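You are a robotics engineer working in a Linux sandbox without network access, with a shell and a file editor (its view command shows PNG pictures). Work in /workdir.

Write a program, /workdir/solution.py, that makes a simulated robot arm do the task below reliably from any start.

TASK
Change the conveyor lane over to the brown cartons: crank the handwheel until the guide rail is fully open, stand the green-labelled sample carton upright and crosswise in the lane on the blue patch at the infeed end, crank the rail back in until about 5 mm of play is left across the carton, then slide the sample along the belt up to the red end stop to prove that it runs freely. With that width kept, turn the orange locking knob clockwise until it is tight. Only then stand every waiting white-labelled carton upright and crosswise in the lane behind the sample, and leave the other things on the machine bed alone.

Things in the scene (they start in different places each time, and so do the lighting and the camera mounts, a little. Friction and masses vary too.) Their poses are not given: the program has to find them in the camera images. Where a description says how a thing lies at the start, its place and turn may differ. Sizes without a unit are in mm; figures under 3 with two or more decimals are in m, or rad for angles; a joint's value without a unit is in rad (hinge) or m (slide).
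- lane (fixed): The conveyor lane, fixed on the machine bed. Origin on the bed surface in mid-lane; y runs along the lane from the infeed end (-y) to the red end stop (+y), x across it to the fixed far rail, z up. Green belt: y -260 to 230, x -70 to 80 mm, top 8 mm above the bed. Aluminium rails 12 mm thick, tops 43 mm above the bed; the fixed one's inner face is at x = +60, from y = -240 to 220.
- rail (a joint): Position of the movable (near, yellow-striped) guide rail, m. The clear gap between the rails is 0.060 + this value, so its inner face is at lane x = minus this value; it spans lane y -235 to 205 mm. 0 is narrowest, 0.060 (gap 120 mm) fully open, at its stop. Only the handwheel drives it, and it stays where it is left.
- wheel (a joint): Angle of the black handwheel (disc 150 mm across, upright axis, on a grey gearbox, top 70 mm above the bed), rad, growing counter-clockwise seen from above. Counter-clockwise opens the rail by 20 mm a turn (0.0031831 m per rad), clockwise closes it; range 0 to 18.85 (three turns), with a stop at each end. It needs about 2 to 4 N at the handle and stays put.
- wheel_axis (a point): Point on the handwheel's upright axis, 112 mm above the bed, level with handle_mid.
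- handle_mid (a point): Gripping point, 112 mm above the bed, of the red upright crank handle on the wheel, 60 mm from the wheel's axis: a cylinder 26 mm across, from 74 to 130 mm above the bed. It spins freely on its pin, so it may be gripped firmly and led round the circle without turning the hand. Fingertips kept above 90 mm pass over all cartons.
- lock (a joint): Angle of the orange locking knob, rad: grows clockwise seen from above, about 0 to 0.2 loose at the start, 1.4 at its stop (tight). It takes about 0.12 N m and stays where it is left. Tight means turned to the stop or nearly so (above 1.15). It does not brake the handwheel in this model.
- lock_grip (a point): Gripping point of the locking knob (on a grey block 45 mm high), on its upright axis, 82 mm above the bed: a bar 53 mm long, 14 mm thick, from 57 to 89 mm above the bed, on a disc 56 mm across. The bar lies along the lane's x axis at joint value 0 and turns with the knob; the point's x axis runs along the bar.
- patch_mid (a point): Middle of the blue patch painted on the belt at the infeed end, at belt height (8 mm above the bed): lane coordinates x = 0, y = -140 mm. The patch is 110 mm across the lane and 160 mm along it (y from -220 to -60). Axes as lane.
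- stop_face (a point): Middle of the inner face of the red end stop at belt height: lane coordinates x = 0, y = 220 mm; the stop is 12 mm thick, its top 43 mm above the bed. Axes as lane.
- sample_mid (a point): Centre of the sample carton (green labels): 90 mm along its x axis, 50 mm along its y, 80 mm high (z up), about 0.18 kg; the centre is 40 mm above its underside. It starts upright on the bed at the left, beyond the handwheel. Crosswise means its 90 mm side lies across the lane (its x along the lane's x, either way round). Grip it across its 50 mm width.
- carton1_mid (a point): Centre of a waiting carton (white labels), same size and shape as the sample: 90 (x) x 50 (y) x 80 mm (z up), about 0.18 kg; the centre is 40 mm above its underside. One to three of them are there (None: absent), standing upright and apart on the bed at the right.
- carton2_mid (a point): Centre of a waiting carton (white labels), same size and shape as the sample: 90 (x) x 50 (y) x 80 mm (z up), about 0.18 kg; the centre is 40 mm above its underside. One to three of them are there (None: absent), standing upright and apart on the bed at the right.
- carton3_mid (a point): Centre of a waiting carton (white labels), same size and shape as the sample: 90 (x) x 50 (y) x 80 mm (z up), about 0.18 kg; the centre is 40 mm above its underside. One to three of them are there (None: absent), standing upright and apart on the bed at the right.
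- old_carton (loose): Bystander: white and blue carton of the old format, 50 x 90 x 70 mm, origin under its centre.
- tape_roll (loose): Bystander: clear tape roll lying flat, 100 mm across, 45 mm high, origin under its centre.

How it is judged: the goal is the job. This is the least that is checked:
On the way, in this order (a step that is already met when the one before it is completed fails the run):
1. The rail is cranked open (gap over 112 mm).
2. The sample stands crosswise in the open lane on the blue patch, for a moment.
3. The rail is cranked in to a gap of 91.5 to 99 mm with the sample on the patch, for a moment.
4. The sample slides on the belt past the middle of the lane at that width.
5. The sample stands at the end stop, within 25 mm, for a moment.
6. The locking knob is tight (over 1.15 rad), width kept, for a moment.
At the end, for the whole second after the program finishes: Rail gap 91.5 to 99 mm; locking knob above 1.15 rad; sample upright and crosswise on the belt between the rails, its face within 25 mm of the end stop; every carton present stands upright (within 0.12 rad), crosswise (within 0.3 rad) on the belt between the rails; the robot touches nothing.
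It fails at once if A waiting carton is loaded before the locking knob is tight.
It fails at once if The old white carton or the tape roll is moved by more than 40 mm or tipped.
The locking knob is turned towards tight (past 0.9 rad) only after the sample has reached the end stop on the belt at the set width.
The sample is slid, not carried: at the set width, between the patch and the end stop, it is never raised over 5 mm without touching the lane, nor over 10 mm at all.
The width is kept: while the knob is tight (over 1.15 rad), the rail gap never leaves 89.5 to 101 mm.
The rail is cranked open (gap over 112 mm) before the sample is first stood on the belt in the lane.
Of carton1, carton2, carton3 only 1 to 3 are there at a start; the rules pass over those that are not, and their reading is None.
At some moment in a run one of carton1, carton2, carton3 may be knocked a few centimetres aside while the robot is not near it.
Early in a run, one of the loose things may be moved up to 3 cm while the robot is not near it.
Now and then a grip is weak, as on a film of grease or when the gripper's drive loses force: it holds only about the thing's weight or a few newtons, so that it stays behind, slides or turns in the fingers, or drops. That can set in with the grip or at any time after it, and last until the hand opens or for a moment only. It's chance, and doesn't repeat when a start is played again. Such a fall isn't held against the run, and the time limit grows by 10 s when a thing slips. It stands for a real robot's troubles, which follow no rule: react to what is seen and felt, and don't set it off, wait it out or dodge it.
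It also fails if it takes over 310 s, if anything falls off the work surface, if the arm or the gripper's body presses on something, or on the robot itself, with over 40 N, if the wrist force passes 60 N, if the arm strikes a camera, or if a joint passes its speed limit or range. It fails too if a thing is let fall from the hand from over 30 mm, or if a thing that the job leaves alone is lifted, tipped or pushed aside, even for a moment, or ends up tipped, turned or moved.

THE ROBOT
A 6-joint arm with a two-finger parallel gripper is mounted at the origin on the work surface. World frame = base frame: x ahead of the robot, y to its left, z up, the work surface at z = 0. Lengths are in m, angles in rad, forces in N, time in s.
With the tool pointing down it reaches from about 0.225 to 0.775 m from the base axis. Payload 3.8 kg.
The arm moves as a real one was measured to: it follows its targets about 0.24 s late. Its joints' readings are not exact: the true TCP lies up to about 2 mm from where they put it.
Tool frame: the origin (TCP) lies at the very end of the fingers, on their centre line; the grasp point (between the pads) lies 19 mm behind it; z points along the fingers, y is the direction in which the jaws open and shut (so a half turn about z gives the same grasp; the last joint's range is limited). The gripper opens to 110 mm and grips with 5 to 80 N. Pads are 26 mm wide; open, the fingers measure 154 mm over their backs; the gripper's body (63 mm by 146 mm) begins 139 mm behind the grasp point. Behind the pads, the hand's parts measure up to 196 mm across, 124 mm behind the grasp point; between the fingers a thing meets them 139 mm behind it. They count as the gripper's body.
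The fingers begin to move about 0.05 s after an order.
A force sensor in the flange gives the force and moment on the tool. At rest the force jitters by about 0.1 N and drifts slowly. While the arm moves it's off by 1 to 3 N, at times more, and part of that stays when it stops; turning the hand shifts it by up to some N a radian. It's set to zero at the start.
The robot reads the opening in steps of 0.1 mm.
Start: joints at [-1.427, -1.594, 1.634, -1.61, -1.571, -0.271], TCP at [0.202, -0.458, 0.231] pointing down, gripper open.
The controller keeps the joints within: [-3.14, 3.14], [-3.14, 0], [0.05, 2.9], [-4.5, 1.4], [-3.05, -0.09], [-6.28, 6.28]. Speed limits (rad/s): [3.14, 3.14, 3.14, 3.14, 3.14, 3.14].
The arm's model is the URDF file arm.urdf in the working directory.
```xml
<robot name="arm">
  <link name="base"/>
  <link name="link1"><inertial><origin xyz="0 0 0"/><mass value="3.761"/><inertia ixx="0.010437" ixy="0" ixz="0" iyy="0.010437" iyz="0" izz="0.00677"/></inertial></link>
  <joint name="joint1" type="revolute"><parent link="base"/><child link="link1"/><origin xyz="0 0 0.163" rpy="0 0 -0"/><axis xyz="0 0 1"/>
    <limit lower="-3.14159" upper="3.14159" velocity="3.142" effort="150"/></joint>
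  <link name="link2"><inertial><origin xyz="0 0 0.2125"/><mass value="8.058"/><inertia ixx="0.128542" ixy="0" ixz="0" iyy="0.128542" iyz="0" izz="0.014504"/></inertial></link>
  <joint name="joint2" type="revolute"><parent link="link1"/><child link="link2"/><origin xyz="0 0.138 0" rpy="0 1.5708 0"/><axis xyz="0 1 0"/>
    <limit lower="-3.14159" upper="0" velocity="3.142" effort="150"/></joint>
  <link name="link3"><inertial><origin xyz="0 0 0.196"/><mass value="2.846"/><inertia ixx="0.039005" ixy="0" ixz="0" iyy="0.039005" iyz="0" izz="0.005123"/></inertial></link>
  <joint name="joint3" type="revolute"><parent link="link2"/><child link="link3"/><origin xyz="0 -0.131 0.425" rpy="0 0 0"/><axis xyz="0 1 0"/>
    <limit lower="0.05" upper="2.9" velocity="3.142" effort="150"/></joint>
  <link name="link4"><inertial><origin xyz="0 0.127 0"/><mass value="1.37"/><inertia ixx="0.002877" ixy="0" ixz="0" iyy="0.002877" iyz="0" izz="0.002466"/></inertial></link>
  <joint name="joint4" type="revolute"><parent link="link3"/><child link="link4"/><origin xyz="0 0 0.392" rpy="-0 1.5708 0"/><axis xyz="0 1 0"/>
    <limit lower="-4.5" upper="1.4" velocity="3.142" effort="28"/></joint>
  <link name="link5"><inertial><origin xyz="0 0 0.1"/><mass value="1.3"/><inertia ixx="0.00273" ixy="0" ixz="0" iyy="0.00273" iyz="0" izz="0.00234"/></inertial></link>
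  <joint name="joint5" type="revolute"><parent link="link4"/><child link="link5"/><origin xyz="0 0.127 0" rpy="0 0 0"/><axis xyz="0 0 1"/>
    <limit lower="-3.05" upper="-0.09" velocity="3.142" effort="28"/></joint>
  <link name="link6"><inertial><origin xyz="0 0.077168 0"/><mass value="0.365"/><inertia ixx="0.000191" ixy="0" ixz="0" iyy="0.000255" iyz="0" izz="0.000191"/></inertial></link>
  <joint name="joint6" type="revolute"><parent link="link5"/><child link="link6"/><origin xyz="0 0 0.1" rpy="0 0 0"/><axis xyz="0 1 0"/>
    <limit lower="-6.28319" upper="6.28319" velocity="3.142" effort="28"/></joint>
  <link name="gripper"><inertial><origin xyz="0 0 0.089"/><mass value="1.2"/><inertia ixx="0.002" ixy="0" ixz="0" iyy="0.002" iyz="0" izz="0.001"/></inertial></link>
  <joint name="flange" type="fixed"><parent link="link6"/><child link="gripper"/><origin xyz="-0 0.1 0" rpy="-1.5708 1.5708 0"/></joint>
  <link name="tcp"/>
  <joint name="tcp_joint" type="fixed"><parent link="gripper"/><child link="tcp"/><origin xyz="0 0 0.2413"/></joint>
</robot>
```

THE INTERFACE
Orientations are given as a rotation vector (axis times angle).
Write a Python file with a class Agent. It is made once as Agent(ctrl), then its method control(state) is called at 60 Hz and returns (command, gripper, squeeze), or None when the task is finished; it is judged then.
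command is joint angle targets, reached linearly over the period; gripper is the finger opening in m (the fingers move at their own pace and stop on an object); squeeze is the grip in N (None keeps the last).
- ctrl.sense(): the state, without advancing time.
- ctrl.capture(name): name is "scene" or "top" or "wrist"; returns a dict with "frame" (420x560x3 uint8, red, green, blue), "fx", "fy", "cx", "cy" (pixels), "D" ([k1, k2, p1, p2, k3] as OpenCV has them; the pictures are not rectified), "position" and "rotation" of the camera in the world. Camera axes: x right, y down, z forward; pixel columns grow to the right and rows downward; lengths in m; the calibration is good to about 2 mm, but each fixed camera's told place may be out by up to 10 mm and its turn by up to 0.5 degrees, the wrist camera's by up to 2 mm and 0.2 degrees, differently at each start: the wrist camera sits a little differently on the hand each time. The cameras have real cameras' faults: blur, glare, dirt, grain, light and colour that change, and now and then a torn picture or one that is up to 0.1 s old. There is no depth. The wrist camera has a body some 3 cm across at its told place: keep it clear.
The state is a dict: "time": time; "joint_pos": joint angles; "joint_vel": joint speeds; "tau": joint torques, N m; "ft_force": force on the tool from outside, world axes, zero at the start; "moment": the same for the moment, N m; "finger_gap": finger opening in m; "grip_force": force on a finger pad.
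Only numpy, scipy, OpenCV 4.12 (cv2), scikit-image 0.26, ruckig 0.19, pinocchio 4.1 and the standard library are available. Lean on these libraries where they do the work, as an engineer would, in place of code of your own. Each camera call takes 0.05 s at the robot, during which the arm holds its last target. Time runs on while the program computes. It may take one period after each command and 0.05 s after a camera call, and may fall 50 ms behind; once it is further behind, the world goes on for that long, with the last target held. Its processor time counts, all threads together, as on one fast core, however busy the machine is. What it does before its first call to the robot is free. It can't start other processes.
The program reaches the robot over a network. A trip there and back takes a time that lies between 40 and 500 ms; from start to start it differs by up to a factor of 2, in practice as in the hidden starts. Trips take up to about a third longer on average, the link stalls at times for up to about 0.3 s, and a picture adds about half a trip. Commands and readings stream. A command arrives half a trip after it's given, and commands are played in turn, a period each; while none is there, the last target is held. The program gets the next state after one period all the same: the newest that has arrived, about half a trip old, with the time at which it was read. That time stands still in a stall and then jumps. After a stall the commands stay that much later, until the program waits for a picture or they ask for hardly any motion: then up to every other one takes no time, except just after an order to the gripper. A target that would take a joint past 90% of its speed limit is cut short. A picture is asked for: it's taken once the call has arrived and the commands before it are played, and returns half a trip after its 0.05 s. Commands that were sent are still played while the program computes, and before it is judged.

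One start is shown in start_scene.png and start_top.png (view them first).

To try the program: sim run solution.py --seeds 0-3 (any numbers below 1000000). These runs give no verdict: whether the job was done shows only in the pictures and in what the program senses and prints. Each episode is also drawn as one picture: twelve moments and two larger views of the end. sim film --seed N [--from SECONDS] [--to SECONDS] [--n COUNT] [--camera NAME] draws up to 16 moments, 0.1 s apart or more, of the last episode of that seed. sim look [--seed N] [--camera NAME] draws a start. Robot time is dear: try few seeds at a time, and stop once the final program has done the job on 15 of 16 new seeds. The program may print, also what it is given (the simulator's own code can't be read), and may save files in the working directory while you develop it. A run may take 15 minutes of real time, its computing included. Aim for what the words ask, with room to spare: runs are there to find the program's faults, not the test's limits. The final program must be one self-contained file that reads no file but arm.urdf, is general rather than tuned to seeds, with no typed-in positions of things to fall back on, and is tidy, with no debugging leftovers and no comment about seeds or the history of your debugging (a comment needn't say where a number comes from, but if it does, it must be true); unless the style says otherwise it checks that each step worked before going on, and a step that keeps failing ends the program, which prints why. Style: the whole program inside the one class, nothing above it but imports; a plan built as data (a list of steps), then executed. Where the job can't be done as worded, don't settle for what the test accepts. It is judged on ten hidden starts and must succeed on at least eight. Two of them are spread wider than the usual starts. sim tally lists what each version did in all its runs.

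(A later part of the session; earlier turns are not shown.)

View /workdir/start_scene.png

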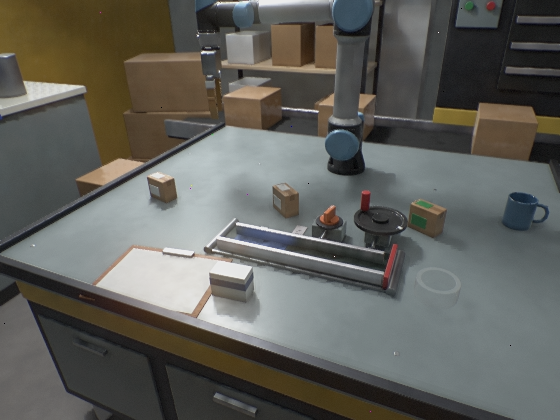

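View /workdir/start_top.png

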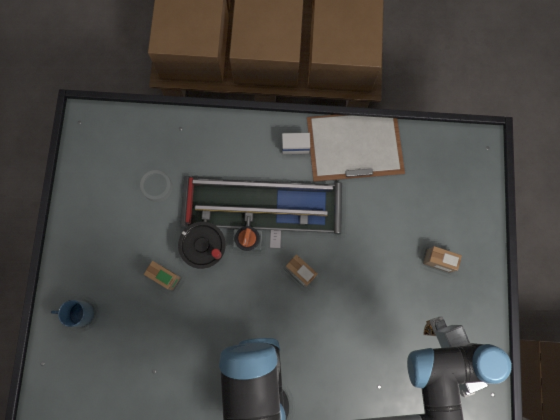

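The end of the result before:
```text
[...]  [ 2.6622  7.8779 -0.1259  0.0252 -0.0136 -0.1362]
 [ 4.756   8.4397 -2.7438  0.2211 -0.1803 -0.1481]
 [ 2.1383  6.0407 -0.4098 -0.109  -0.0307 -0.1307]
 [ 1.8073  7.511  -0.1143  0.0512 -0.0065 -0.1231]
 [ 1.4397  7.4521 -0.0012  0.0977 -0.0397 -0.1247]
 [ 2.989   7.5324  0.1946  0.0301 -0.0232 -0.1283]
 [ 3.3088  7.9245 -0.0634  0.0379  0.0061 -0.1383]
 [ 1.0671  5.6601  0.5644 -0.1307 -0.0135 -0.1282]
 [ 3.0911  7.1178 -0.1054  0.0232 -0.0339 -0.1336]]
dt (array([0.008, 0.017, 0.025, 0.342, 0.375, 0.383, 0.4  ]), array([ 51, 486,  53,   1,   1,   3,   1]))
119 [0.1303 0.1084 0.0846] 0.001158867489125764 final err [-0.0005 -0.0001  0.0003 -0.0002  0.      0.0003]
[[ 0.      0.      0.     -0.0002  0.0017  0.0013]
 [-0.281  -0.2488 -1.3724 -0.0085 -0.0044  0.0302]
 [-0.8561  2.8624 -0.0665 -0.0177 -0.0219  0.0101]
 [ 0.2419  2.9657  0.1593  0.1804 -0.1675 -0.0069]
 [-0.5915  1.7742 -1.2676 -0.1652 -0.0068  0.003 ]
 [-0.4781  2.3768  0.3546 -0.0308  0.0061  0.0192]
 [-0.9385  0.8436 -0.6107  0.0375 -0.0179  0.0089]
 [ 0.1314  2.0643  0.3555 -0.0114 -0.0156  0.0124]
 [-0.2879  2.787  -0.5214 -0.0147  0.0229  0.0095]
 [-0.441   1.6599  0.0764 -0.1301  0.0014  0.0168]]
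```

```bash
cd /workdir; cat > solution.py <<'E'
import itertools
from types import SimpleNamespace

import cv2
import numpy as np
import pinocchio as pin
import ruckig
from scipy import ndimage, optimize


class Agent:
    """Changes the conveyor lane over to the brown cartons.

    The hand always points down; its pose is (x, y, z, yaw) of the TCP, yaw being the heading
    of the tool's x axis. Whatever takes robot time is a generator that yields once a period.
    """

    class StepFailed(Exception):
        """A step's check did not pass; the message says why."""

    RATE = 60

    # The machine and the cartons, m and rad.
    BELT_Z, RAIL_Z, WHEEL_Z, HANDLE_Z, KNOB_Z = 0.008, 0.043, 0.070, 0.130, 0.089
    FIXED_RAIL_X, RAIL_THICKNESS = 0.060, 0.012
    PATCH_Y, STOP_Y = -0.140, 0.220
    RAIL_OPEN, RAIL_SET, RAIL_PER_RAD = 0.060, 0.0352, 0.0031831
    WHEEL_RADIUS, CRANK_RADIUS, HANDLE_RADIUS, KNOB_RADIUS = 0.075, 0.060, 0.013, 0.028
    LOCK_STOP = 1.4
    LENGTH, WIDTH, HEIGHT = 0.090, 0.050, 0.080

    # The hand.
    OPEN, PAD_HALF, FINGER = 0.110, 0.013, 0.022
    CLEAR_Z = 0.155

    # The feature maps of a picture.
    BRIGHT, DARK, BROWN, RED, BLUE, GREEN, PALE = range(7)

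    def __init__(self, ctrl):
        self.ctrl = ctrl
        self.model = pin.buildModelFromUrdf("arm.urdf")
        self.data = self.model.createData()
        self.tcp = self.model.getFrameId("tcp")
        self.state = ctrl.sense()
        self.joints = np.array(self.state["joint_pos"])
        self.pose = np.array([0.0, 0.0, 0.0, np.pi])
        self.pose = self.measured_pose()
        self.opening, self.squeeze = self.OPEN, 15.0
        self.known = {"mount": np.zeros(6), "shift": np.zeros(2)}
        self.script = self.execute(self.make_plan())

    def control(self, state):
        self.state = state
        if next(self.script, "finished") == "finished":
            return None
        return self.joints, self.opening, self.squeeze

#PLAN
    # ------------------------------------------------------------------ geometry

    @staticmethod
    def wrap(angle, period=2 * np.pi):
        return (angle + period / 2) % period - period / 2

    @staticmethod
    def heading(angle):
        return np.array([np.cos(angle), np.sin(angle)])

    @staticmethod
    def rotation(angle):
        return np.array([[np.cos(angle), -np.sin(angle)], [np.sin(angle), np.cos(angle)]])

    def to_world(self, frame, points):
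        """Points given in a planar frame (x, y, yaw)."""
        return np.asarray(points) @ self.rotation(frame[2]).T + frame[:2]

    def to_frame(self, frame, points):
        return (np.asarray(points) - frame[:2]) @ self.rotation(frame[2])

    def on_lane(self, x, y):
        return self.to_world(self.known["lane"], [x, y])

    def in_lane(self, point):
        return self.to_frame(self.known["lane"], point[:2])

    def handle_position(self, known):
        return known["wheel"] + self.CRANK_RADIUS * self.heading(known["crank"][0])

    @staticmethod
    def upright(x, y, yaw=0.0):
        return pin.SE3(pin.rpy.rpyToMatrix(0.0, 0.0, yaw), np.array([x, y, 0.0]))

    # ------------------------------------------------------------------ motion

    def forward(self, joints):
        pin.framesForwardKinematics(self.model, self.data, np.asarray(joints))
        return self.data.oMf[self.tcp].copy()

    def measured_pose(self):
        tool = self.forward(self.state["joint_pos"])
        yaw = np.arctan2(tool.rotation[1, 0], tool.rotation[0, 0])
        return np.r_[tool.translation, self.pose[3] + self.wrap(yaw - self.pose[3])]

    def aim(self, pose):
        """Makes a hand pose the target."""
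        goal = pin.SE3(pin.rpy.rpyToMatrix(np.pi, 0.0, pose[3]), np.array(pose[:3]))
        joints = self.joints.copy()
        for _ in range(10):
            error = pin.log6(self.forward(joints).actInv(goal)).vector
            if np.abs(error).max() < 1e-6:
                self.joints, self.pose = joints, np.array(pose)
                return
            jacobian = pin.computeFrameJacobian(self.model, self.data, joints, self.tcp)
            joints += np.linalg.solve(jacobian, error)
        raise self.StepFailed("a pose is out of the arm's reach")

    def profile(self, distance, speed, acceleration):
        """Position and speed, period by period, of a jerk-limited move from rest to rest."""
        order, trajectory = ruckig.InputParameter(1), ruckig.Trajectory(1)
        order.target_position = [distance]
        order.max_velocity, order.max_acceleration = [speed], [acceleration]
        order.max_jerk = [6 * acceleration]
        ruckig.Ruckig(1).calculate(order, trajectory)
        for tick in range(1, int(trajectory.duration * self.RATE) + 2):
            position, velocity, _ = trajectory.at_time(min(tick / self.RATE, trajectory.duration))
            yield position[0], velocity[0]

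    def follow(self, poses, guard=None):
        """Plays poses and lets the arm catch up. True if the guard stopped it on the way."""
        for pose in itertools.chain(poses, self.catch_up()):
            self.aim(pose)
            yield
            if guard and guard():
                self.aim(self.measured_pose())
                yield from self.wait(0.5)
                return True
        return False

    def catch_up(self):
        for _ in range(self.RATE):
            if np.abs((self.measured_pose() - self.pose) * [1, 1, 1, 0.1]).max() < 0.001:
                return
            yield self.pose

    def move(self, xy=None, z=None, yaw=None, speed=0.35, guard=None):
        """Straight move; what is not given stays as it is."""
        start = self.pose.copy()
        goal = np.r_[start[:2] if xy is None else xy, start[2] if z is None else z,
                     start[3] if yaw is None else yaw]
        length = max(np.linalg.norm(goal[:3] - start[:3]), 0.2 * abs(goal[3] - start[3]), 1e-5)
        poses = (start + (goal - start) * s / length for s, _ in self.profile(length, speed, 0.9))
        return (yield from self.follow(poses, guard))

    def travel(self, xy, z, yaw):
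        """Takes the empty hand to a place above everything on the bed."""
        if self.pose[2] < self.CLEAR_Z - 0.001:
            yield from self.move(z=self.CLEAR_Z)
        yield from self.move(xy, z, yaw)

    def wait(self, seconds):
        for _ in range(round(seconds * self.RATE)):
            yield

    def settle(self):
        for _ in range(2 * self.RATE):
            if np.abs(self.state["joint_pos"] - self.joints).max() < 4e-4:
                return
            yield

    def set_jaws(self, opening, squeeze=None):
        """Orders an opening and waits until the fingers are there or have stopped on something."""
        self.opening, self.squeeze = opening, squeeze or self.squeeze
        readings, start = [], self.state["time"]
        for _ in range(3 * self.RATE):
            yield
            now, gap = self.state["time"], self.state["finger_gap"]
            readings.append((now, gap))
            recent = [g for t, g in readings if t > now - 0.2]
            stopped = now - start > 0.6 and len(recent) > 5 and np.ptp(recent) < 0.0003
            if stopped or abs(gap - opening) < 0.001:
                return

    def holds(self, size):
        return abs(self.state["finger_gap"] - size) < 0.005

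    def tare(self):
        """Returns a function giving the change of force and moment from now on."""
        def wrench():
            return np.r_[self.state["ft_force"], self.state["moment"]]
        yield from self.settle()
        zero = wrench()
        return lambda: wrench() - zero

    # ------------------------------------------------------------------ pictures

    def snap(self, name):
        """A view: the median of three pictures, which drops torn ones, split into feature maps."""
        shots = [self.ctrl.capture(name) for _ in range(3)]
        return self.make_view(name, shots, self.state["finger_gap"], self.forward(self.joints))

    def make_view(self, name, shots, gap, tool):
        shot = shots[1]
        frame = np.median([s["frame"] for s in shots], axis=0).astype(np.float32)
        pixels = frame[::4, ::4].reshape(-1, 3) + 5
        greys = pixels[np.ptp(pixels, axis=1) < 0.35 * pixels.max(axis=1)]
        frame /= np.median(greys / greys.mean(axis=1, keepdims=True), axis=0)
        r, g, b = cv2.split(cv2.GaussianBlur(frame, (0, 0), 0.8))
        grey = (r + g + b) / 3
        view = SimpleNamespace(
            wrist=name == "wrist", tool=tool, D=np.asarray(shot["D"], float),
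            K=np.array([[shot["fx"], 0, shot["cx"]], [0, shot["fy"], shot["cy"]], [0, 0, 1]]),
            told=pin.SE3(pin.exp3(np.array(shot["rotation"])), np.array(shot["position"])),
            maps=np.stack([grey, -grey, np.minimum(r - b, 3 * (g - b)),
                           np.minimum(r - g, r - 2 * g + b), b - np.maximum(r, g),
                           g - np.maximum(r, b), b]),
            clear=np.ones(grey.shape, np.uint8))
        if view.wrist:
            self.mask_hand(view, gap)
        return view

    def mask_hand(self, view, gap):
        view.clear[375:] = 0
        sections = [(0.004, 0.005), (-0.11, 0.05), (-0.17, 0.06)]
        for side in (-1, 1):
            corners = np.array([(x, side * (gap / 2 + y), z) for z, back in sections
                                for x in (-0.018, 0.018) for y in (-0.003, back)])
            pixels = self.project(view, corners @ view.tool.rotation.T + view.tool.translation)
            cv2.fillConvexPoly(view.clear, cv2.convexHull(pixels.astype(np.int32)), 0)

    def camera(self, view, known=None):
        """The camera's pose, corrected by what has been learnt of its mount."""
        known = known or self.known
        if view.wrist:
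            return view.told * pin.exp6(known["mount"])
        return self.upright(*known["shift"]) * view.told

    def project(self, view, points, known=None):
        camera = self.camera(view, known)
        local = (points - camera.translation) @ camera.rotation
        rays = local / np.maximum(local[:, 2:], 0.01)
        rays[:, :2] = np.clip(rays[:, :2], -1.2, 1.2)
        return cv2.projectPoints(rays, np.zeros(3), np.zeros(3), view.K, view.D)[0][:, 0]

    def look(self, xy, z=None, yaw=None):
        """A wrist view with the camera straight above a point."""
        yaw = self.known["lane"][2] + np.pi if yaw is None else yaw
        place = xy - self.rotation(yaw) @ self.camera_offset
        reach = np.linalg.norm(place)
        yield from self.travel(place * np.clip(reach, 0.25, 0.70) / reach, z or self.CLEAR_Z, yaw)
        yield from self.settle()
        return self.snap("wrist")

    # ------------------------------------------------------------------ coarse search

    def scores(self, view, z, centre, half, step, size, angles, layers):
        """Slides and turns a template over the view rectified to the plane at height z.

        A layer is (feature, weight, region): the feature's mean over the region, a function of
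        template coordinates, is added with that weight. Returns scores[angle, x, y] and the axes.
        """
        rim = int(size / step)
        count = int(half / step) + rim
        axis = np.arange(-count, count + 1) * step
        x, y = np.meshgrid(centre[0] + axis, centre[1] + axis, indexing="ij")
        pixels = self.project(view, np.c_[x.ravel(), y.ravel(), np.full(x.size, z)])
        pixels = pixels.reshape(*x.shape, 2).astype(np.float32)
        seen = cv2.remap(view.clear, pixels, None, cv2.INTER_NEAREST)
        grey = view.maps[self.BRIGHT]
        planes = {}
        for feature in {layer[0] for layer in layers}:
            if feature in (self.BRIGHT, self.PALE):
                strength = 0.5 * np.log(view.maps[feature] + 10)
                plane = cv2.remap(strength, pixels, None, cv2.INTER_LINEAR)
                planes[feature] = (plane - np.mean(plane[seen > 0])) * seen
            else:
                strength = np.clip(view.maps[feature] / (grey + 30) / 0.2 - 0.15, 0, 1)
                planes[feature] = cv2.remap(strength, pixels, None, cv2.INTER_LINEAR) * seen
        offsets = np.stack(np.meshgrid(*[np.arange(-rim, rim + 1) * step] * 2, indexing="ij"), -1)
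        result = []
        for angle in angles:
            u, v = np.moveaxis(offsets @ self.rotation(angle), -1, 0)
            kernels = dict.fromkeys(planes, 0)
            for feature, weight, region in layers:
                inside = region(u, v)
                kernels[feature] = kernels[feature] + weight * inside / inside.sum()
            result.append(sum(cv2.matchTemplate(planes[f], k.astype(np.float32), cv2.TM_CCORR)
                              for f, k in kernels.items()))
        inner = axis[rim:-rim]
        return np.array(result), centre[0] + inner, centre[1] + inner

    def search(self, view, z, centre, half, step, size, layers, angles=(0.0,), allowed=None):
        """The template's best (x, y, yaw) and its score."""
        score, xs, ys = self.scores(view, z, centre, half, step, size, angles, layers)
        if allowed:
            score[:, ~allowed(np.stack(np.meshgrid(xs, ys, indexing="ij"), -1))] = -1
        a, i, j = np.unravel_index(score.argmax(), score.shape)
        return np.array([xs[i], ys[j], angles[a]]), score.max()

    @staticmethod
    def box(x0, x1, y0, y1):
        return lambda u, v: (u >= x0) & (u <= x1) & (v >= y0) & (v <= y1)

    @staticmethod
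    def ring(inner, outer):
        return lambda u, v: (np.hypot(u, v) >= inner) & (np.hypot(u, v) <= outer)

    def search_lane(self, view, centre, half, step, angles):
        layers = [(self.BLUE, 1, self.box(-0.055, 0.055, -0.22, -0.06)),
                  (self.BLUE, -0.7, self.box(-0.055, 0.055, -0.055, 0.0)),
                  (self.RED, 0.7, self.box(-0.07, 0.08, 0.218, 0.236)),
                  (self.BRIGHT, -0.5, self.box(-0.06, 0.055, -0.05, 0.21)),
                  (self.BRIGHT, 0.5, self.box(0.06, 0.074, -0.24, 0.22))]
        lane, score = self.search(view, 0.03, centre, half, step, 0.26, layers, angles)
        self.require(score > 0.5, "the lane is not seen")
        return lane

    def search_rail(self, view):
        """The rail's position: where a bright strip runs along the dark belt."""
        rails = np.arange(0, self.RAIL_OPEN + 0.001, 0.001)
        def brightness(rail, beyond):
            strip = self.to_world(self.known["lane"], [(-rail - beyond, y)
                                                       for y in np.arange(-0.22, 0.2, 0.01)])
            u, v = self.project(view, np.c_[strip, np.full(len(strip), self.RAIL_Z)]).T
            return ndimage.map_coordinates(view.maps[self.BRIGHT], [v, u], order=1).mean()
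        contrast = [brightness(r, 0.003) + brightness(r, 0.009)
                    - brightness(r, -0.004) - brightness(r, 0.016) for r in rails]
        return rails[[np.argmax(contrast)]]

    def search_knob(self, view, centre, half, step):
        layers = [(self.BROWN, 1, self.ring(0, 0.026)), (self.BROWN, -1, self.ring(0.033, 0.042)),
                  (self.BRIGHT, -0.5, self.ring(0.030, 0.038)),
                  (self.BRIGHT, 0.5, self.ring(0, 0.026))]
        knob, score = self.search(view, 0.06, centre, half, step, 0.045, layers,
                                  allowed=self.beside_lane)
        self.require(score > 0.25, "the locking knob is not seen")
        return knob[:2]

    def search_wheel(self, view, centre, half, step):
        layers = [(self.BRIGHT, -1, self.ring(0, 0.073)), (self.BRIGHT, 1, self.ring(0.077, 0.087))]
        wheel, score = self.search(view, self.WHEEL_Z, centre, half, step, 0.09, layers,
                                   allowed=self.beside_lane)
        self.require(score > 0.03, "the handwheel is not seen")
        return wheel[:2]

    def search_crank(self, view):
        """The direction from the wheel's axis to the red handle."""
        wheel = self.known["wheel"]
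        layers = [(self.RED, 1, self.ring(0, 0.013)), (self.RED, -1, self.ring(0.015, 0.021))]
        handle, score = self.search(
            view, self.HANDLE_Z, wheel, 0.07, 0.001, 0.022, layers,
            allowed=lambda p: abs(np.linalg.norm(p - wheel, axis=-1) - self.CRANK_RADIUS) < 0.004)
        self.require(score > 0.3, "the crank handle is not seen")
        return np.array([np.arctan2(*(handle[:2] - wheel)[::-1])])

    def search_lock(self, view):
        """The knob's joint angle, from the white stripe on the near half of its bar."""
        layers = [(self.PALE, 1, self.box(-0.022, -0.005, -0.001, 0.001)),
                  (self.PALE, -0.5, self.box(-0.022, -0.005, 0.003, 0.005)),
                  (self.PALE, -0.5, self.box(-0.022, -0.005, -0.005, -0.003))]
        angles = self.known["lane"][2] - np.arange(-0.2, 1.7, 0.02)
        stripe, _ = self.search(view, self.KNOB_Z, self.known["knob"], 0.0006, 0.0005, 0.024,
                                layers, angles)
        return self.known["lane"][2] - stripe[2]

    def beside_lane(self, points):
        x, y = np.moveaxis(self.to_frame(self.known["lane"], points), -1, 0)
        return (x < -0.08) & (x > -0.2) & (abs(y) < 0.26)

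    def search_cartons(self, view, centre, half, step):
        """Poses (x, y, yaw) of what looks like a carton, the likeliest first."""
        def margin(grow):
            return self.box(-0.045 - grow, 0.045 + grow, -0.025 - grow, 0.025 + grow)
        layers = [(self.BROWN, 0.5, margin(0)),
                  (self.BROWN, 0.5, lambda u, v: margin(0)(u, v) & ~margin(-0.008)(u, v)),
                  (self.BROWN, -0.6, lambda u, v: margin(0.014)(u, v) & ~margin(0.002)(u, v))]
        angles = np.arange(0, np.pi, np.pi / 24)
        score, xs, ys = self.scores(view, self.HEIGHT, centre, half, step, 0.07, angles, layers)
        grid = np.stack(np.meshgrid(xs, ys, indexing="ij"), -1)
        best = score.max(axis=0)
        best[np.linalg.norm(grid - self.known["knob"], axis=-1) < 0.05] = 0
        found = []
        while best.max() > 0.27:
            i, j = np.unravel_index(best.argmax(), best.shape)
            found.append(np.r_[grid[i, j], angles[score[:, i, j].argmax()]])
            best[margin(0.03)(*np.moveaxis(self.to_frame(found[-1], grid), -1, 0))] = 0
        return found

    def greenness(self, view, carton):
        """The share of a carton's top that is green."""
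        spots = self.to_world(carton, np.mgrid[-0.04:0.04:17j, -0.02:0.02:9j].reshape(2, -1).T)
        u, v = self.project(view, np.c_[spots, np.full(len(spots), self.HEIGHT)]).T
        green, grey = (ndimage.map_coordinates(view.maps[f], [v, u], order=1)
                       for f in (self.GREEN, self.BRIGHT))
        return np.mean(green > 0.08 * (grey + 30))

    # ------------------------------------------------------------------ edge fitting

    @staticmethod
    def side(start, end, count):
        """Points and outward normals (x, y, nx, ny) of a side walked counter-clockwise."""
        along = np.subtract(end, start)
        points = start + np.outer(np.linspace(0.06, 0.94, count), along)
        return np.c_[points, np.tile([along[1], -along[0]], (count, 1)) / np.hypot(*along)]

    def rectangle(self, x0, x1, y0, y1, spacing):
        corners = np.array([(x0, y0), (x1, y0), (x1, y1), (x0, y1), (x0, y0)])
        return np.vstack([self.side(a, b, round(np.linalg.norm(b - a) / spacing))
                          for a, b in itertools.pairwise(corners)])

    def circle(self, radius, count):
        normals = self.heading(np.linspace(0, 2 * np.pi, count, endpoint=False)).T
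        return np.c_[radius * normals, normals]

    @staticmethod
    def silhouette(feature, frame, outline, low, high, eye):
        """Rows (point, outward normal, feature) on a prism's outline as seen from the eye."""
        facing = np.sum((frame.actInv(eye)[:2] - outline[:, :2]) * outline[:, 2:], axis=1) > 0
        points = np.c_[outline[:, :2], np.where(facing, low, high)]
        return np.c_[points @ frame.rotation.T + frame.translation,
                     outline[:, 2:] @ frame.rotation[:, :2].T, np.full(len(points), feature)]

    def rails_edges(self, known, eye):
        faces = [(self.FIXED_RAIL_X, -0.24, 0.22),
                 (-known["rail"][0] - self.RAIL_THICKNESS, -0.235, 0.205)]
        outline = np.vstack([self.side(a, b, 40) for x, y0, y1 in faces for a, b in
                             [((x, y1), (x, y0)),
                              ((x + self.RAIL_THICKNESS, y0), (x + self.RAIL_THICKNESS, y1))]])
        return self.silhouette(self.BRIGHT, self.upright(*known["lane"]), outline,
                               self.RAIL_Z, self.RAIL_Z, eye)

    def marks_edges(self, known, eye):
        lane = self.upright(*known["lane"])
        patch = np.vstack([self.side((-0.055, -0.22), (0.055, -0.22), 20),
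                           self.side((0.055, -0.06), (-0.055, -0.06), 20),
                           self.side((-0.055, -0.06), (-0.055, -0.22), 16)])
        stop = np.vstack([self.side((-0.05, self.STOP_Y), (0.055, self.STOP_Y), 12),
                          self.side((0.055, 0.232), (-0.05, 0.232), 12)])
        return np.vstack([self.silhouette(self.BLUE, lane, patch, self.BELT_Z, self.BELT_Z, eye),
                          self.silhouette(self.RED, lane, stop, self.BELT_Z, self.RAIL_Z, eye)])

    def wheel_edges(self, known, eye):
        return self.silhouette(self.DARK, self.upright(*known["wheel"]),
                               self.circle(self.WHEEL_RADIUS, 90), 0.06, self.WHEEL_Z, eye)

    def handle_edges(self, known, eye):
        return self.silhouette(self.RED, self.upright(*self.handle_position(known)),
                               self.circle(self.HANDLE_RADIUS, 36), 0.074, self.HANDLE_Z, eye)

    def knob_edges(self, known, eye):
        return self.silhouette(self.BROWN, self.upright(*known["knob"]),
                               self.circle(self.KNOB_RADIUS, 48), 0.05, 0.057, eye)

    def carton_edges(self, known, eye):
        base = known["base"][0]
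        return self.silhouette(self.BROWN, self.upright(*known["carton"]),
                               self.rectangle(-0.045, 0.045, -0.025, 0.025, 0.004),
                               base, base + self.HEIGHT, eye)

    def find_edges(self, view, edges, known, reach):
        """For each model edge point, the strongest outward fall of its feature within reach px."""
        pixels = self.project(view, edges[:, :3], known)
        outward = self.project(view, edges[:, :3] + 0.001 * edges[:, 3:6], known) - pixels
        outward /= np.linalg.norm(outward, axis=1, keepdims=True) + 1e-9
        steps = np.arange(-reach - 1, reach + 1.1, 0.5)
        u, v = np.moveaxis(pixels[:, None] + steps[:, None] * outward[:, None], -1, 0)
        visible = ndimage.map_coordinates(view.clear, [v, u], order=0).all(axis=1)
        values = ndimage.map_coordinates(view.maps, [edges[:, 6:] + 0 * u, v, u], order=1)
        fall = values[:, :-4] - values[:, 4:]
        peak = fall.argmax(axis=1)
        inner = np.clip(peak, 1, fall.shape[1] - 2)
        before, at, after = (fall[np.arange(len(fall)), inner + d] for d in (-1, 0, 1))
        offset = steps[inner + 2] + 0.25 * (after - before) / np.maximum(2 * at - before - after, 1e-6)
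        found = visible & (peak == inner) & (at > 4)
        return SimpleNamespace(targets=pixels + offset[:, None] * outward, outward=outward,
                               found=found, visible=visible, close=found & (abs(offset) < 1.2))

    def fit(self, views, parts, free, guess=None, reaches=(8, 4, 2)):
        """Fits the outlines of some parts to the views.

        free maps the names of the unknowns to their prior spreads. Returns the updated
        knowledge and the share of the visible outline that lies on an edge of the pictures.
        """
        start = {**self.known, **(guess or {})}
        spreads = [np.broadcast_to(spread, len(start[name])) for name, spread in free.items()]
        cuts = np.cumsum([len(spread) for spread in spreads])[:-1]

        def unpack(x):
            return {**start, **{name: start[name] + spread * part for name, spread, part
                                in zip(free, spreads, np.split(x, cuts))}}

        def outline(view, known):
            eye = self.camera(view, known).translation
            return np.vstack([part(known, eye) for part in parts])

        def residuals(x, matches):
            known = unpack(x)
            misses = [np.sum((self.project(view, outline(view, known)[:, :3], known) - m.targets)
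                             * m.outward, axis=1)[m.found] for view, m in zip(views, matches)]
            return np.concatenate([*misses, 0.5 * x])

        def match(x, reach):
            known = unpack(x)
            return [self.find_edges(view, outline(view, known), known, reach) for view in views]

        x = np.zeros(sum(map(len, spreads)))
        for reach in reaches:
            x = optimize.least_squares(residuals, x, args=(match(x, reach),), loss="cauchy",
                                       f_scale=0.25 * reach, max_nfev=6, diff_step=None).x
        matches = match(x, 3)
        visible = sum(m.visible.sum() for m in matches)
        return unpack(x), sum(m.close.sum() for m in matches) / max(visible, 30)

    def require(self, condition, reason):
        if not condition:
            raise self.StepFailed(reason)
E
cp solution.py dev/core.py
cat > dev/off.py <<'E'
import numpy as np,pickle,glob,cv2,sys,time,pinocchio as pin
np.set_printoptions(precision=4,suppress=True,linewidth=170)
def load(path='solution.py'):
    ns={}; exec(compile(open(path).read(),path,'exec'),ns); A=ns['Agent']
    a=A.__new__(A); a.model=pin.buildModelFromUrdf('arm.urdf'); a.data=a.model.createData(); a.tcp=a.model.getFrameId('tcp')
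    a.known={"mount": np.zeros(6), "shift": np.zeros(2)}; return a
def tool(p): return pin.SE3(pin.rpy.rpyToMatrix(np.pi,0,p[3]),np.array(p[:3]))
def draw(a,view,frame,parts,known,s=2):
    im=cv2.resize(frame[...,::-1],None,fx=s,fy=s,interpolation=cv2.INTER_CUBIC)
    for c in cv2.findContours(view.clear,0,1)[0]: cv2.polylines(im,[c*s],True,(255,0,255))
    eye=a.camera(view,known).translation
    for p in parts:
        e=p(known,eye); m=a.find_edges(view,e,known,3); uv=a.project(view,e[:,:3],known)
        for q,ok in zip(uv,m.close): cv2.circle(im,tuple((((q+.5)*s-.5)*16).astype(int).tolist()),20,(0,255,0) if ok else (0,0,255),-1,cv2.LINE_AA,4)
    return im
E
cat > dev/t1.py <<'E'
from off import *
ims=[]
for f in sorted(glob.glob('data/p1*')):
    a=load(); sh,log=pickle.load(open(f,'rb')); K=a.known
    top=a.make_view('top',[sh[0]]*3,0,None)
    t=time.time()
    K['lane']=a.search_lane(top,(.5,0),.25,.005,np.arange(-.6,.61,.04)); 
    K['knob']=a.search_knob(top,K['lane'][:2],.3,.003); K['wheel']=a.search_wheel(top,K['lane'][:2],.3,.003)
    print('top',K,a.search_cartons(top,(.45,0),.65,.004),time.time()-t)
    V=[a.make_view('wrist',[sh[i],sh[i+1],sh[i]],.11,tool(sh[i]['pose'])) for i in range(2,14,2)]
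    t=time.time()
    K['lane']=a.search_lane(V[2],K['lane'][:2],.04,.002,K['lane'][2]+np.arange(-.06,.061,.015)); K['rail']=a.search_rail(V[2]); print(K['lane'],K['rail'])
    L=[a.rails_edges,a.marks_edges]
    a.known,q=a.fit([V[2]],L,dict(lane=(.01,.01,.05),rail=.005)); K=a.known; print(K['lane'],K['rail'],q)
    K['wheel']=a.search_wheel(V[4],K['wheel'],.04,.001);K['knob']=a.search_knob(V[4],K['knob'],.04,.001); K['crank']=a.search_crank(V[4]); print(K,time.time()-t)
    P=L+[a.wheel_edges,a.handle_edges,a.knob_edges]
    a.known,q=a.fit(V[1:5],P,dict(lane=(.01,.01,.05),rail=.005,wheel=.005,knob=.005,crank=.1,mount=[.0015]*3+[.002]*3)); K=a.known; print(K,q,time.time()-t)
    print('in lane',a.in_lane(K['wheel']),a.in_lane(K['knob']),'phase',a.wrap(K['crank']-K['lane'][2]-K['rail']/a.RAIL_PER_RAD),'lock',a.search_lock(V[4]))
    c=a.search_cartons(V[5],V[5].told.translation[:2],.08,.002)[0]
    k2,q=a.fit([V[5]],[a.carton_edges],dict(carton=(.01,.01,.2),base=.002),dict(carton=c,base=np.zeros(1))); print(c,k2['carton'],k2['base'],q,a.greenness(V[5],c))
    ims.append(np.hstack([draw(a,V[1],sh[4]['frame'],P,K),draw(a,V[4],sh[10]['frame'],P,K)])[:560])
cv2.imwrite('m.png',np.vstack(ims))
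E
PYTHONPATH=dev python dev/t1.py
```

View /workdir/m.png

```text
Traceback (most recent call last):
  File "/workdir/dev/t1.py", line 1, in <module>
    from off import *
  File "/workdir/dev/off.py", line 1, in <module>
    import numpy as np,pickle,glob,cv2,sys,time,pinocchio as pin
ModuleNotFoundError: No module named 'cv2'
```

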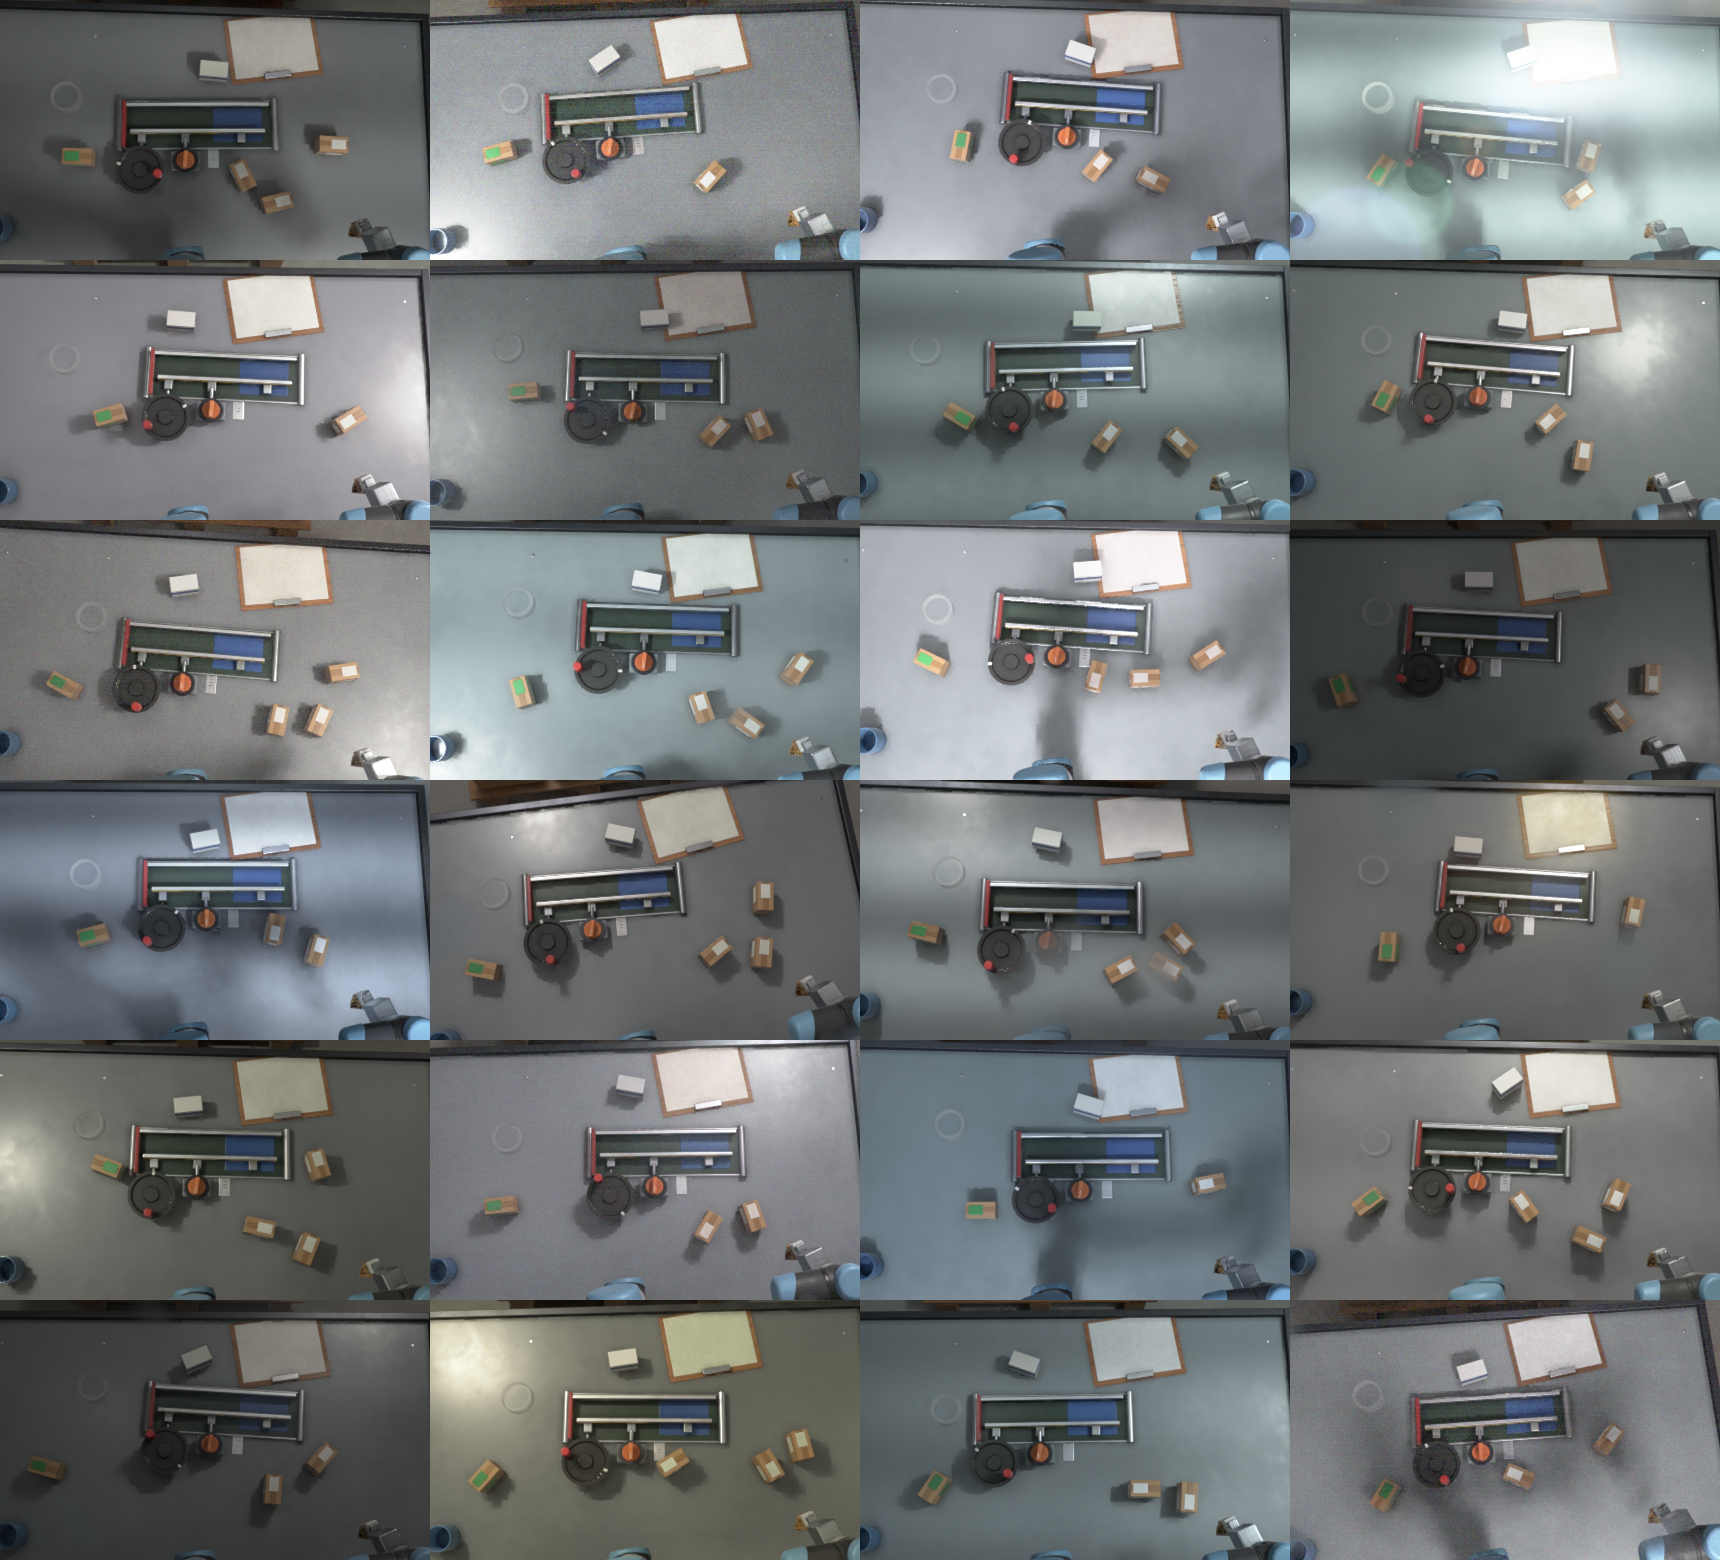

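```bash
cd /workdir; python dev/t1.py
```

```text
top {'mount': array([0., 0., 0., 0., 0., 0.]), 'shift': array([0., 0.]), 'lane': array([ 0.62,  0.05, -0.08]), 'knob': array([0.503, 0.089]), 'wheel': array([0.518, 0.164])} [array([ 0.418 , -0.216 ,  1.5708]), array([0.474 , 0.4   , 2.4871]), array([ 0.566 , -0.436 ,  0.5236]), array([1.002 , 0.364 , 1.4399]), array([ 1.006 , -0.276 ,  1.8326]), array([1.002 , 0.068 , 1.4399]), array([ 1.09 , -0.296,  0.   ]), array([ 0.998 , -0.2   ,  1.4399]), array([1.018 , 0.264 , 1.7017]), array([1.098 , 0.432 , 0.2618]), array([ 0.738 , -0.148 ,  1.7017]), array([ 1.014 , -0.06  ,  1.4399]), array([1.018 , 0.156 , 1.4399]), array([ 0.766 , -0.356 ,  1.7017]), array([ 0.886 , -0.108 ,  0.1309]), array([1.054 , 0.012 , 0.5236]), array([ 1.054 , -0.2   ,  2.4871]), array([1.07  , 0.088 , 1.7017]), array([ 1.082 , -0.152 ,  0.6545]), array([ 1.098 , -0.06  ,  1.4399]), array([1.066, 0.336, 0.   ]), array([1.082 , 0.168 , 0.6545]), array([1.098 , 0.252 , 3.0107]), array([1.018 , 0.44  , 2.7489]), array([ 0.894 , -0.356 ,  0.1309]), array([ 0.794 , -0.12  ,  0.1309])] 0.3652675151824951
[ 0.612  0.048 -0.05 ] [0.018]
[ 0.6082  0.049  -0.0634] [0.0128] 0.625
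{'mount': array([0., 0., 0., 0., 0., 0.]), 'shift': array([0., 0.]), 'lane': array([ 0.6082,  0.049 , -0.0634]), 'knob': array([0.497, 0.086]), 'wheel': array([0.508, 0.163]), 'rail': array([0.0128]), 'crank': array([2.9195])} 0.25037169456481934
{'mount': array([-0.0001, -0.0003,  0.0038,  0.0051,  0.0039, -0.0033]), 'shift': array([0., 0.]), 'lane': array([ 0.6092,  0.0485, -0.058 ]), 'knob': array([0.4967, 0.0854]), 'wheel': array([0.5063, 0.1623]), 'rail': array([0.0125]), 'crank': array([2.8833])} 0.49343832020997375 0.9972660541534424
in lane [-0.1094  0.1077] [-0.1145  0.0303] phase [-0.9928] lock 0.17999999999999977
[0.472  0.4003 2.3562] [0.4694 0.4003 2.3884] [-0.0033] 0.8529411764705882 0.35294117647058826
top {'mount': array([0., 0., 0., 0., 0., 0.]), 'shift': array([0., 0.]), 'lane': array([0.59, 0.03, 0.  ]), 'knob': array([0.473, 0.06 ]), 'wheel': array([0.455, 0.207])} [array([0.534 , 0.392 , 1.8326]), array([ 0.594 , -0.392 ,  1.1781]), array([1.038 , 0.42  , 0.1309]), array([ 1.042, -0.304,  0.   ]), array([0.994 , 0.356 , 1.7017]), array([0.998 , 0.068 , 1.4399]), array([1.018 , 0.156 , 1.5708]), array([1.018 , 0.232 , 1.5708]), array([ 0.994 , -0.244 ,  1.7017]), array([ 0.994 , -0.16  ,  1.5708]), array([ 0.998 , -0.076 ,  1.4399]), array([ 0.766 , -0.364 ,  1.7017]), array([ 0.734 , -0.156 ,  1.7017]), array([1.046 , 0.    , 2.8798]), array([1.054, 0.328, 2.618]), array([ 1.054 , -0.076 ,  2.4871]), array([1.058 , 0.08  , 2.2253]), array([ 1.094 , -0.156 ,  1.4399]), array([ 1.054 , -0.232 ,  0.6545]), array([1.074, 0.152, 0.   ]), array([1.074 , 0.232 , 1.7017]), array([1.098 , 0.368 , 0.1309]), array([ 0.902 , -0.112 ,  0.1309]), array([ 0.782 , -0.096 ,  0.1309]), array([ 0.834 , -0.376 ,  0.1309]), array([ 0.746 , -0.232 ,  1.7017]), array([ 0.91  , -0.364 ,  0.1309]), array([ 0.938 , -0.164 ,  2.0944])] 0.34140944480895996
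[0.59  0.042 0.015] [0.007]
[0.5869 0.0384 0.0042] [0.0033] 0.8416666666666667
{'mount': array([0., 0., 0., 0., 0., 0.]), 'shift': array([0., 0.]), 'lane': array([0.5869, 0.0384, 0.0042]), 'knob': array([0.471, 0.068]), 'wheel': array([0.459, 0.214]), 'rail': array([0.0033]), 'crank': array([0.3514])} 0.23691606521606445
{'mount': array([-0.0002,  0.    ,  0.003 ,  0.0062,  0.003 , -0.0044]), 'shift': array([0., 0.]), 'lane': array([0.5888, 0.0378, 0.011 ]), 'knob': array([0.4729, 0.0669]), 'wheel': array([0.4585, 0.2125]), 'rail': array([0.0029]), 'crank': array([0.2987])} 0.5607985480943739 0.9882361888885498
in lane [-0.1284  0.1761] [-0.1156  0.0303] phase [-0.6261] lock 0.09999999999999981
[0.5373 0.4002 1.8326] [0.5385 0.4003 1.8362] [-0.0025] 1.0 0.35294117647058826
top {'mount': array([0., 0., 0., 0., 0., 0.]), 'shift': array([0., 0.]), 'lane': array([0.605, 0.045, 0.04 ]), 'knob': array([0.488, 0.069]), 'wheel': array([0.437, 0.213])} [array([ 0.442 , -0.196 ,  1.7017]), array([ 0.374 , -0.364 ,  2.8798]), array([ 0.498, -0.456,  2.618]), array([0.534 , 0.352 , 1.4399]), array([0.982 , 0.388 , 1.4399]), array([ 0.99  , -0.256 ,  1.8326]), array([0.982 , 0.072 , 1.7017]), array([ 1.07 , -0.276,  0.   ]), array([1.098 , 0.456 , 0.2618]), array([ 0.718 , -0.132 ,  1.7017]), array([ 0.75  , -0.336 ,  1.7017]), array([ 0.986, -0.176,  1.309]), array([0.998 , 0.252 , 1.4399]), array([ 0.998 , -0.052 ,  1.7017]), array([0.998 , 0.176 , 1.5708]), array([ 0.866 , -0.092 ,  0.1309]), array([1.03  , 0.324 , 0.6545]), array([ 0.874 , -0.34  ,  0.1309]), array([1.034 , 0.1   , 2.2253]), array([ 1.038 , -0.196 ,  2.2253]), array([1.05  , 0.012 , 2.4871]), array([ 1.078 , -0.144 ,  1.7017]), array([1.082 , 0.232 , 1.4399]), array([ 1.058 , -0.068 ,  1.7017]), array([1.062 , 0.156 , 1.7017]), array([1.074 , 0.392 , 1.4399]), array([1.094 , 0.048 , 0.2618]), array([1.018 , 0.46  , 0.5236]), array([ 0.778 , -0.104 ,  0.1309]), array([ 0.73  , -0.208 ,  1.7017]), array([ 0.898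 , -0.144 ,  1.7017]), array([ 0.258 , -0.496 ,  1.4399])] 0.2989802360534668
[0.617 0.035 0.055] [0.009]
[0.6159 0.0299 0.055 ] [0.0066] 0.7791666666666667
{'mount': array([0., 0., 0., 0., 0., 0.]), 'shift': array([0., 0.]), 'lane': array([0.6159, 0.0299, 0.055 ]), 'knob': array([0.5  , 0.054]), 'wheel': array([0.449, 0.198]), 'rail': array([0.0066]), 'crank': array([1.8029])} 0.2248821258544922
{'mount': array([-0.    ,  0.0002,  0.0012,  0.0067, -0.0006, -0.0012]), 'shift': array([0., 0.]), 'lane': array([0.6186, 0.0302, 0.0567]), 'knob': array([0.5009, 0.0544]), 'wheel': array([0.4512, 0.1975]), 'rail': array([0.0063]), 'crank': array([1.8297])} 0.59979633401222 0.9541318416595459
in lane [-0.1576  0.1765] [-0.1161  0.0308] phase [-0.2022] lock 0.09999999999999981
[0.5502 0.3405 1.5708] [0.5496 0.3413 1.545 ] [-0.0017] 0.9852941176470589 0.35294117647058826
top {'mount': array([0., 0., 0., 0., 0., 0.]), 'shift': array([0., 0.]), 'lane': array([ 0.65 , -0.015, -0.04 ]), 'knob': array([0.533, 0.021]), 'wheel': array([0.485, 0.099])} [array([0.526 , 0.316 , 0.1309]), array([ 0.378 , -0.244 ,  0.1309]), array([ 0.466 , -0.328 ,  3.0107]), array([ 0.598 , -0.364 ,  2.7489]), array([ 1.042, -0.292,  0.   ]), array([1.006 , 0.376 , 1.4399]), array([ 1.006 , -0.236 ,  1.7017]), array([1.01  , 0.068 , 1.7017]), array([1.026 , 0.168 , 1.4399]), array([ 1.022 , -0.092 ,  1.4399]), array([1.026 , 0.276 , 1.5708]), array([1.07 , 0.436, 0.   ]), array([ 1.042 , -0.016 ,  0.1309]), array([ 0.774 , -0.356 ,  1.7017]), array([ 0.742 , -0.148 ,  1.7017]), array([1.098, 0.24 , 0.   ]), array([1.098, 0.172, 0.   ]), array([ 1.078 , -0.1   ,  0.7854]), array([ 0.894 , -0.108 ,  0.1309]), array([ 1.058, -0.188,  2.618]), array([1.062 , 0.352 , 0.9163]), array([1.07  , 0.044 , 2.7489]), array([1.098 , 0.3   , 2.3562]), array([1.09  , 0.116 , 0.7854]), array([ 0.894 , -0.36  ,  0.1309]), array([ 0.818 , -0.116 ,  0.1309])] 0.2844424247741699
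[ 0.64  -0.019 -0.055] [0.015]
[ 0.6363 -0.0201 -0.0571] [0.0112] 0.6708333333333333
Traceback (most recent call last):
  File "/workdir/dev/t1.py", line 15, in <module>
    K['wheel']=a.search_wheel(V[4],K['wheel'],.04,.001);K['knob']=a.search_knob(V[4],K['knob'],.04,.001); K['crank']=a.search_crank(V[4]); print(K,time.time()-t)
                                                                                                                     ~~~~~~~~~~~~~~^^^^^^
  File "solution.py", line 352, in search_crank
    self.require(score > 0.3, "the crank handle is not seen")
    ~~~~~~~~~~~~^^^^^^^^^^^^^^^^^^^^^^^^^^^^^^^^^^^^^^^^^^^^^
  File "solution.py", line 515, in require
    raise self.StepFailed(reason)
Agent.StepFailed: the crank handle is not seen
```

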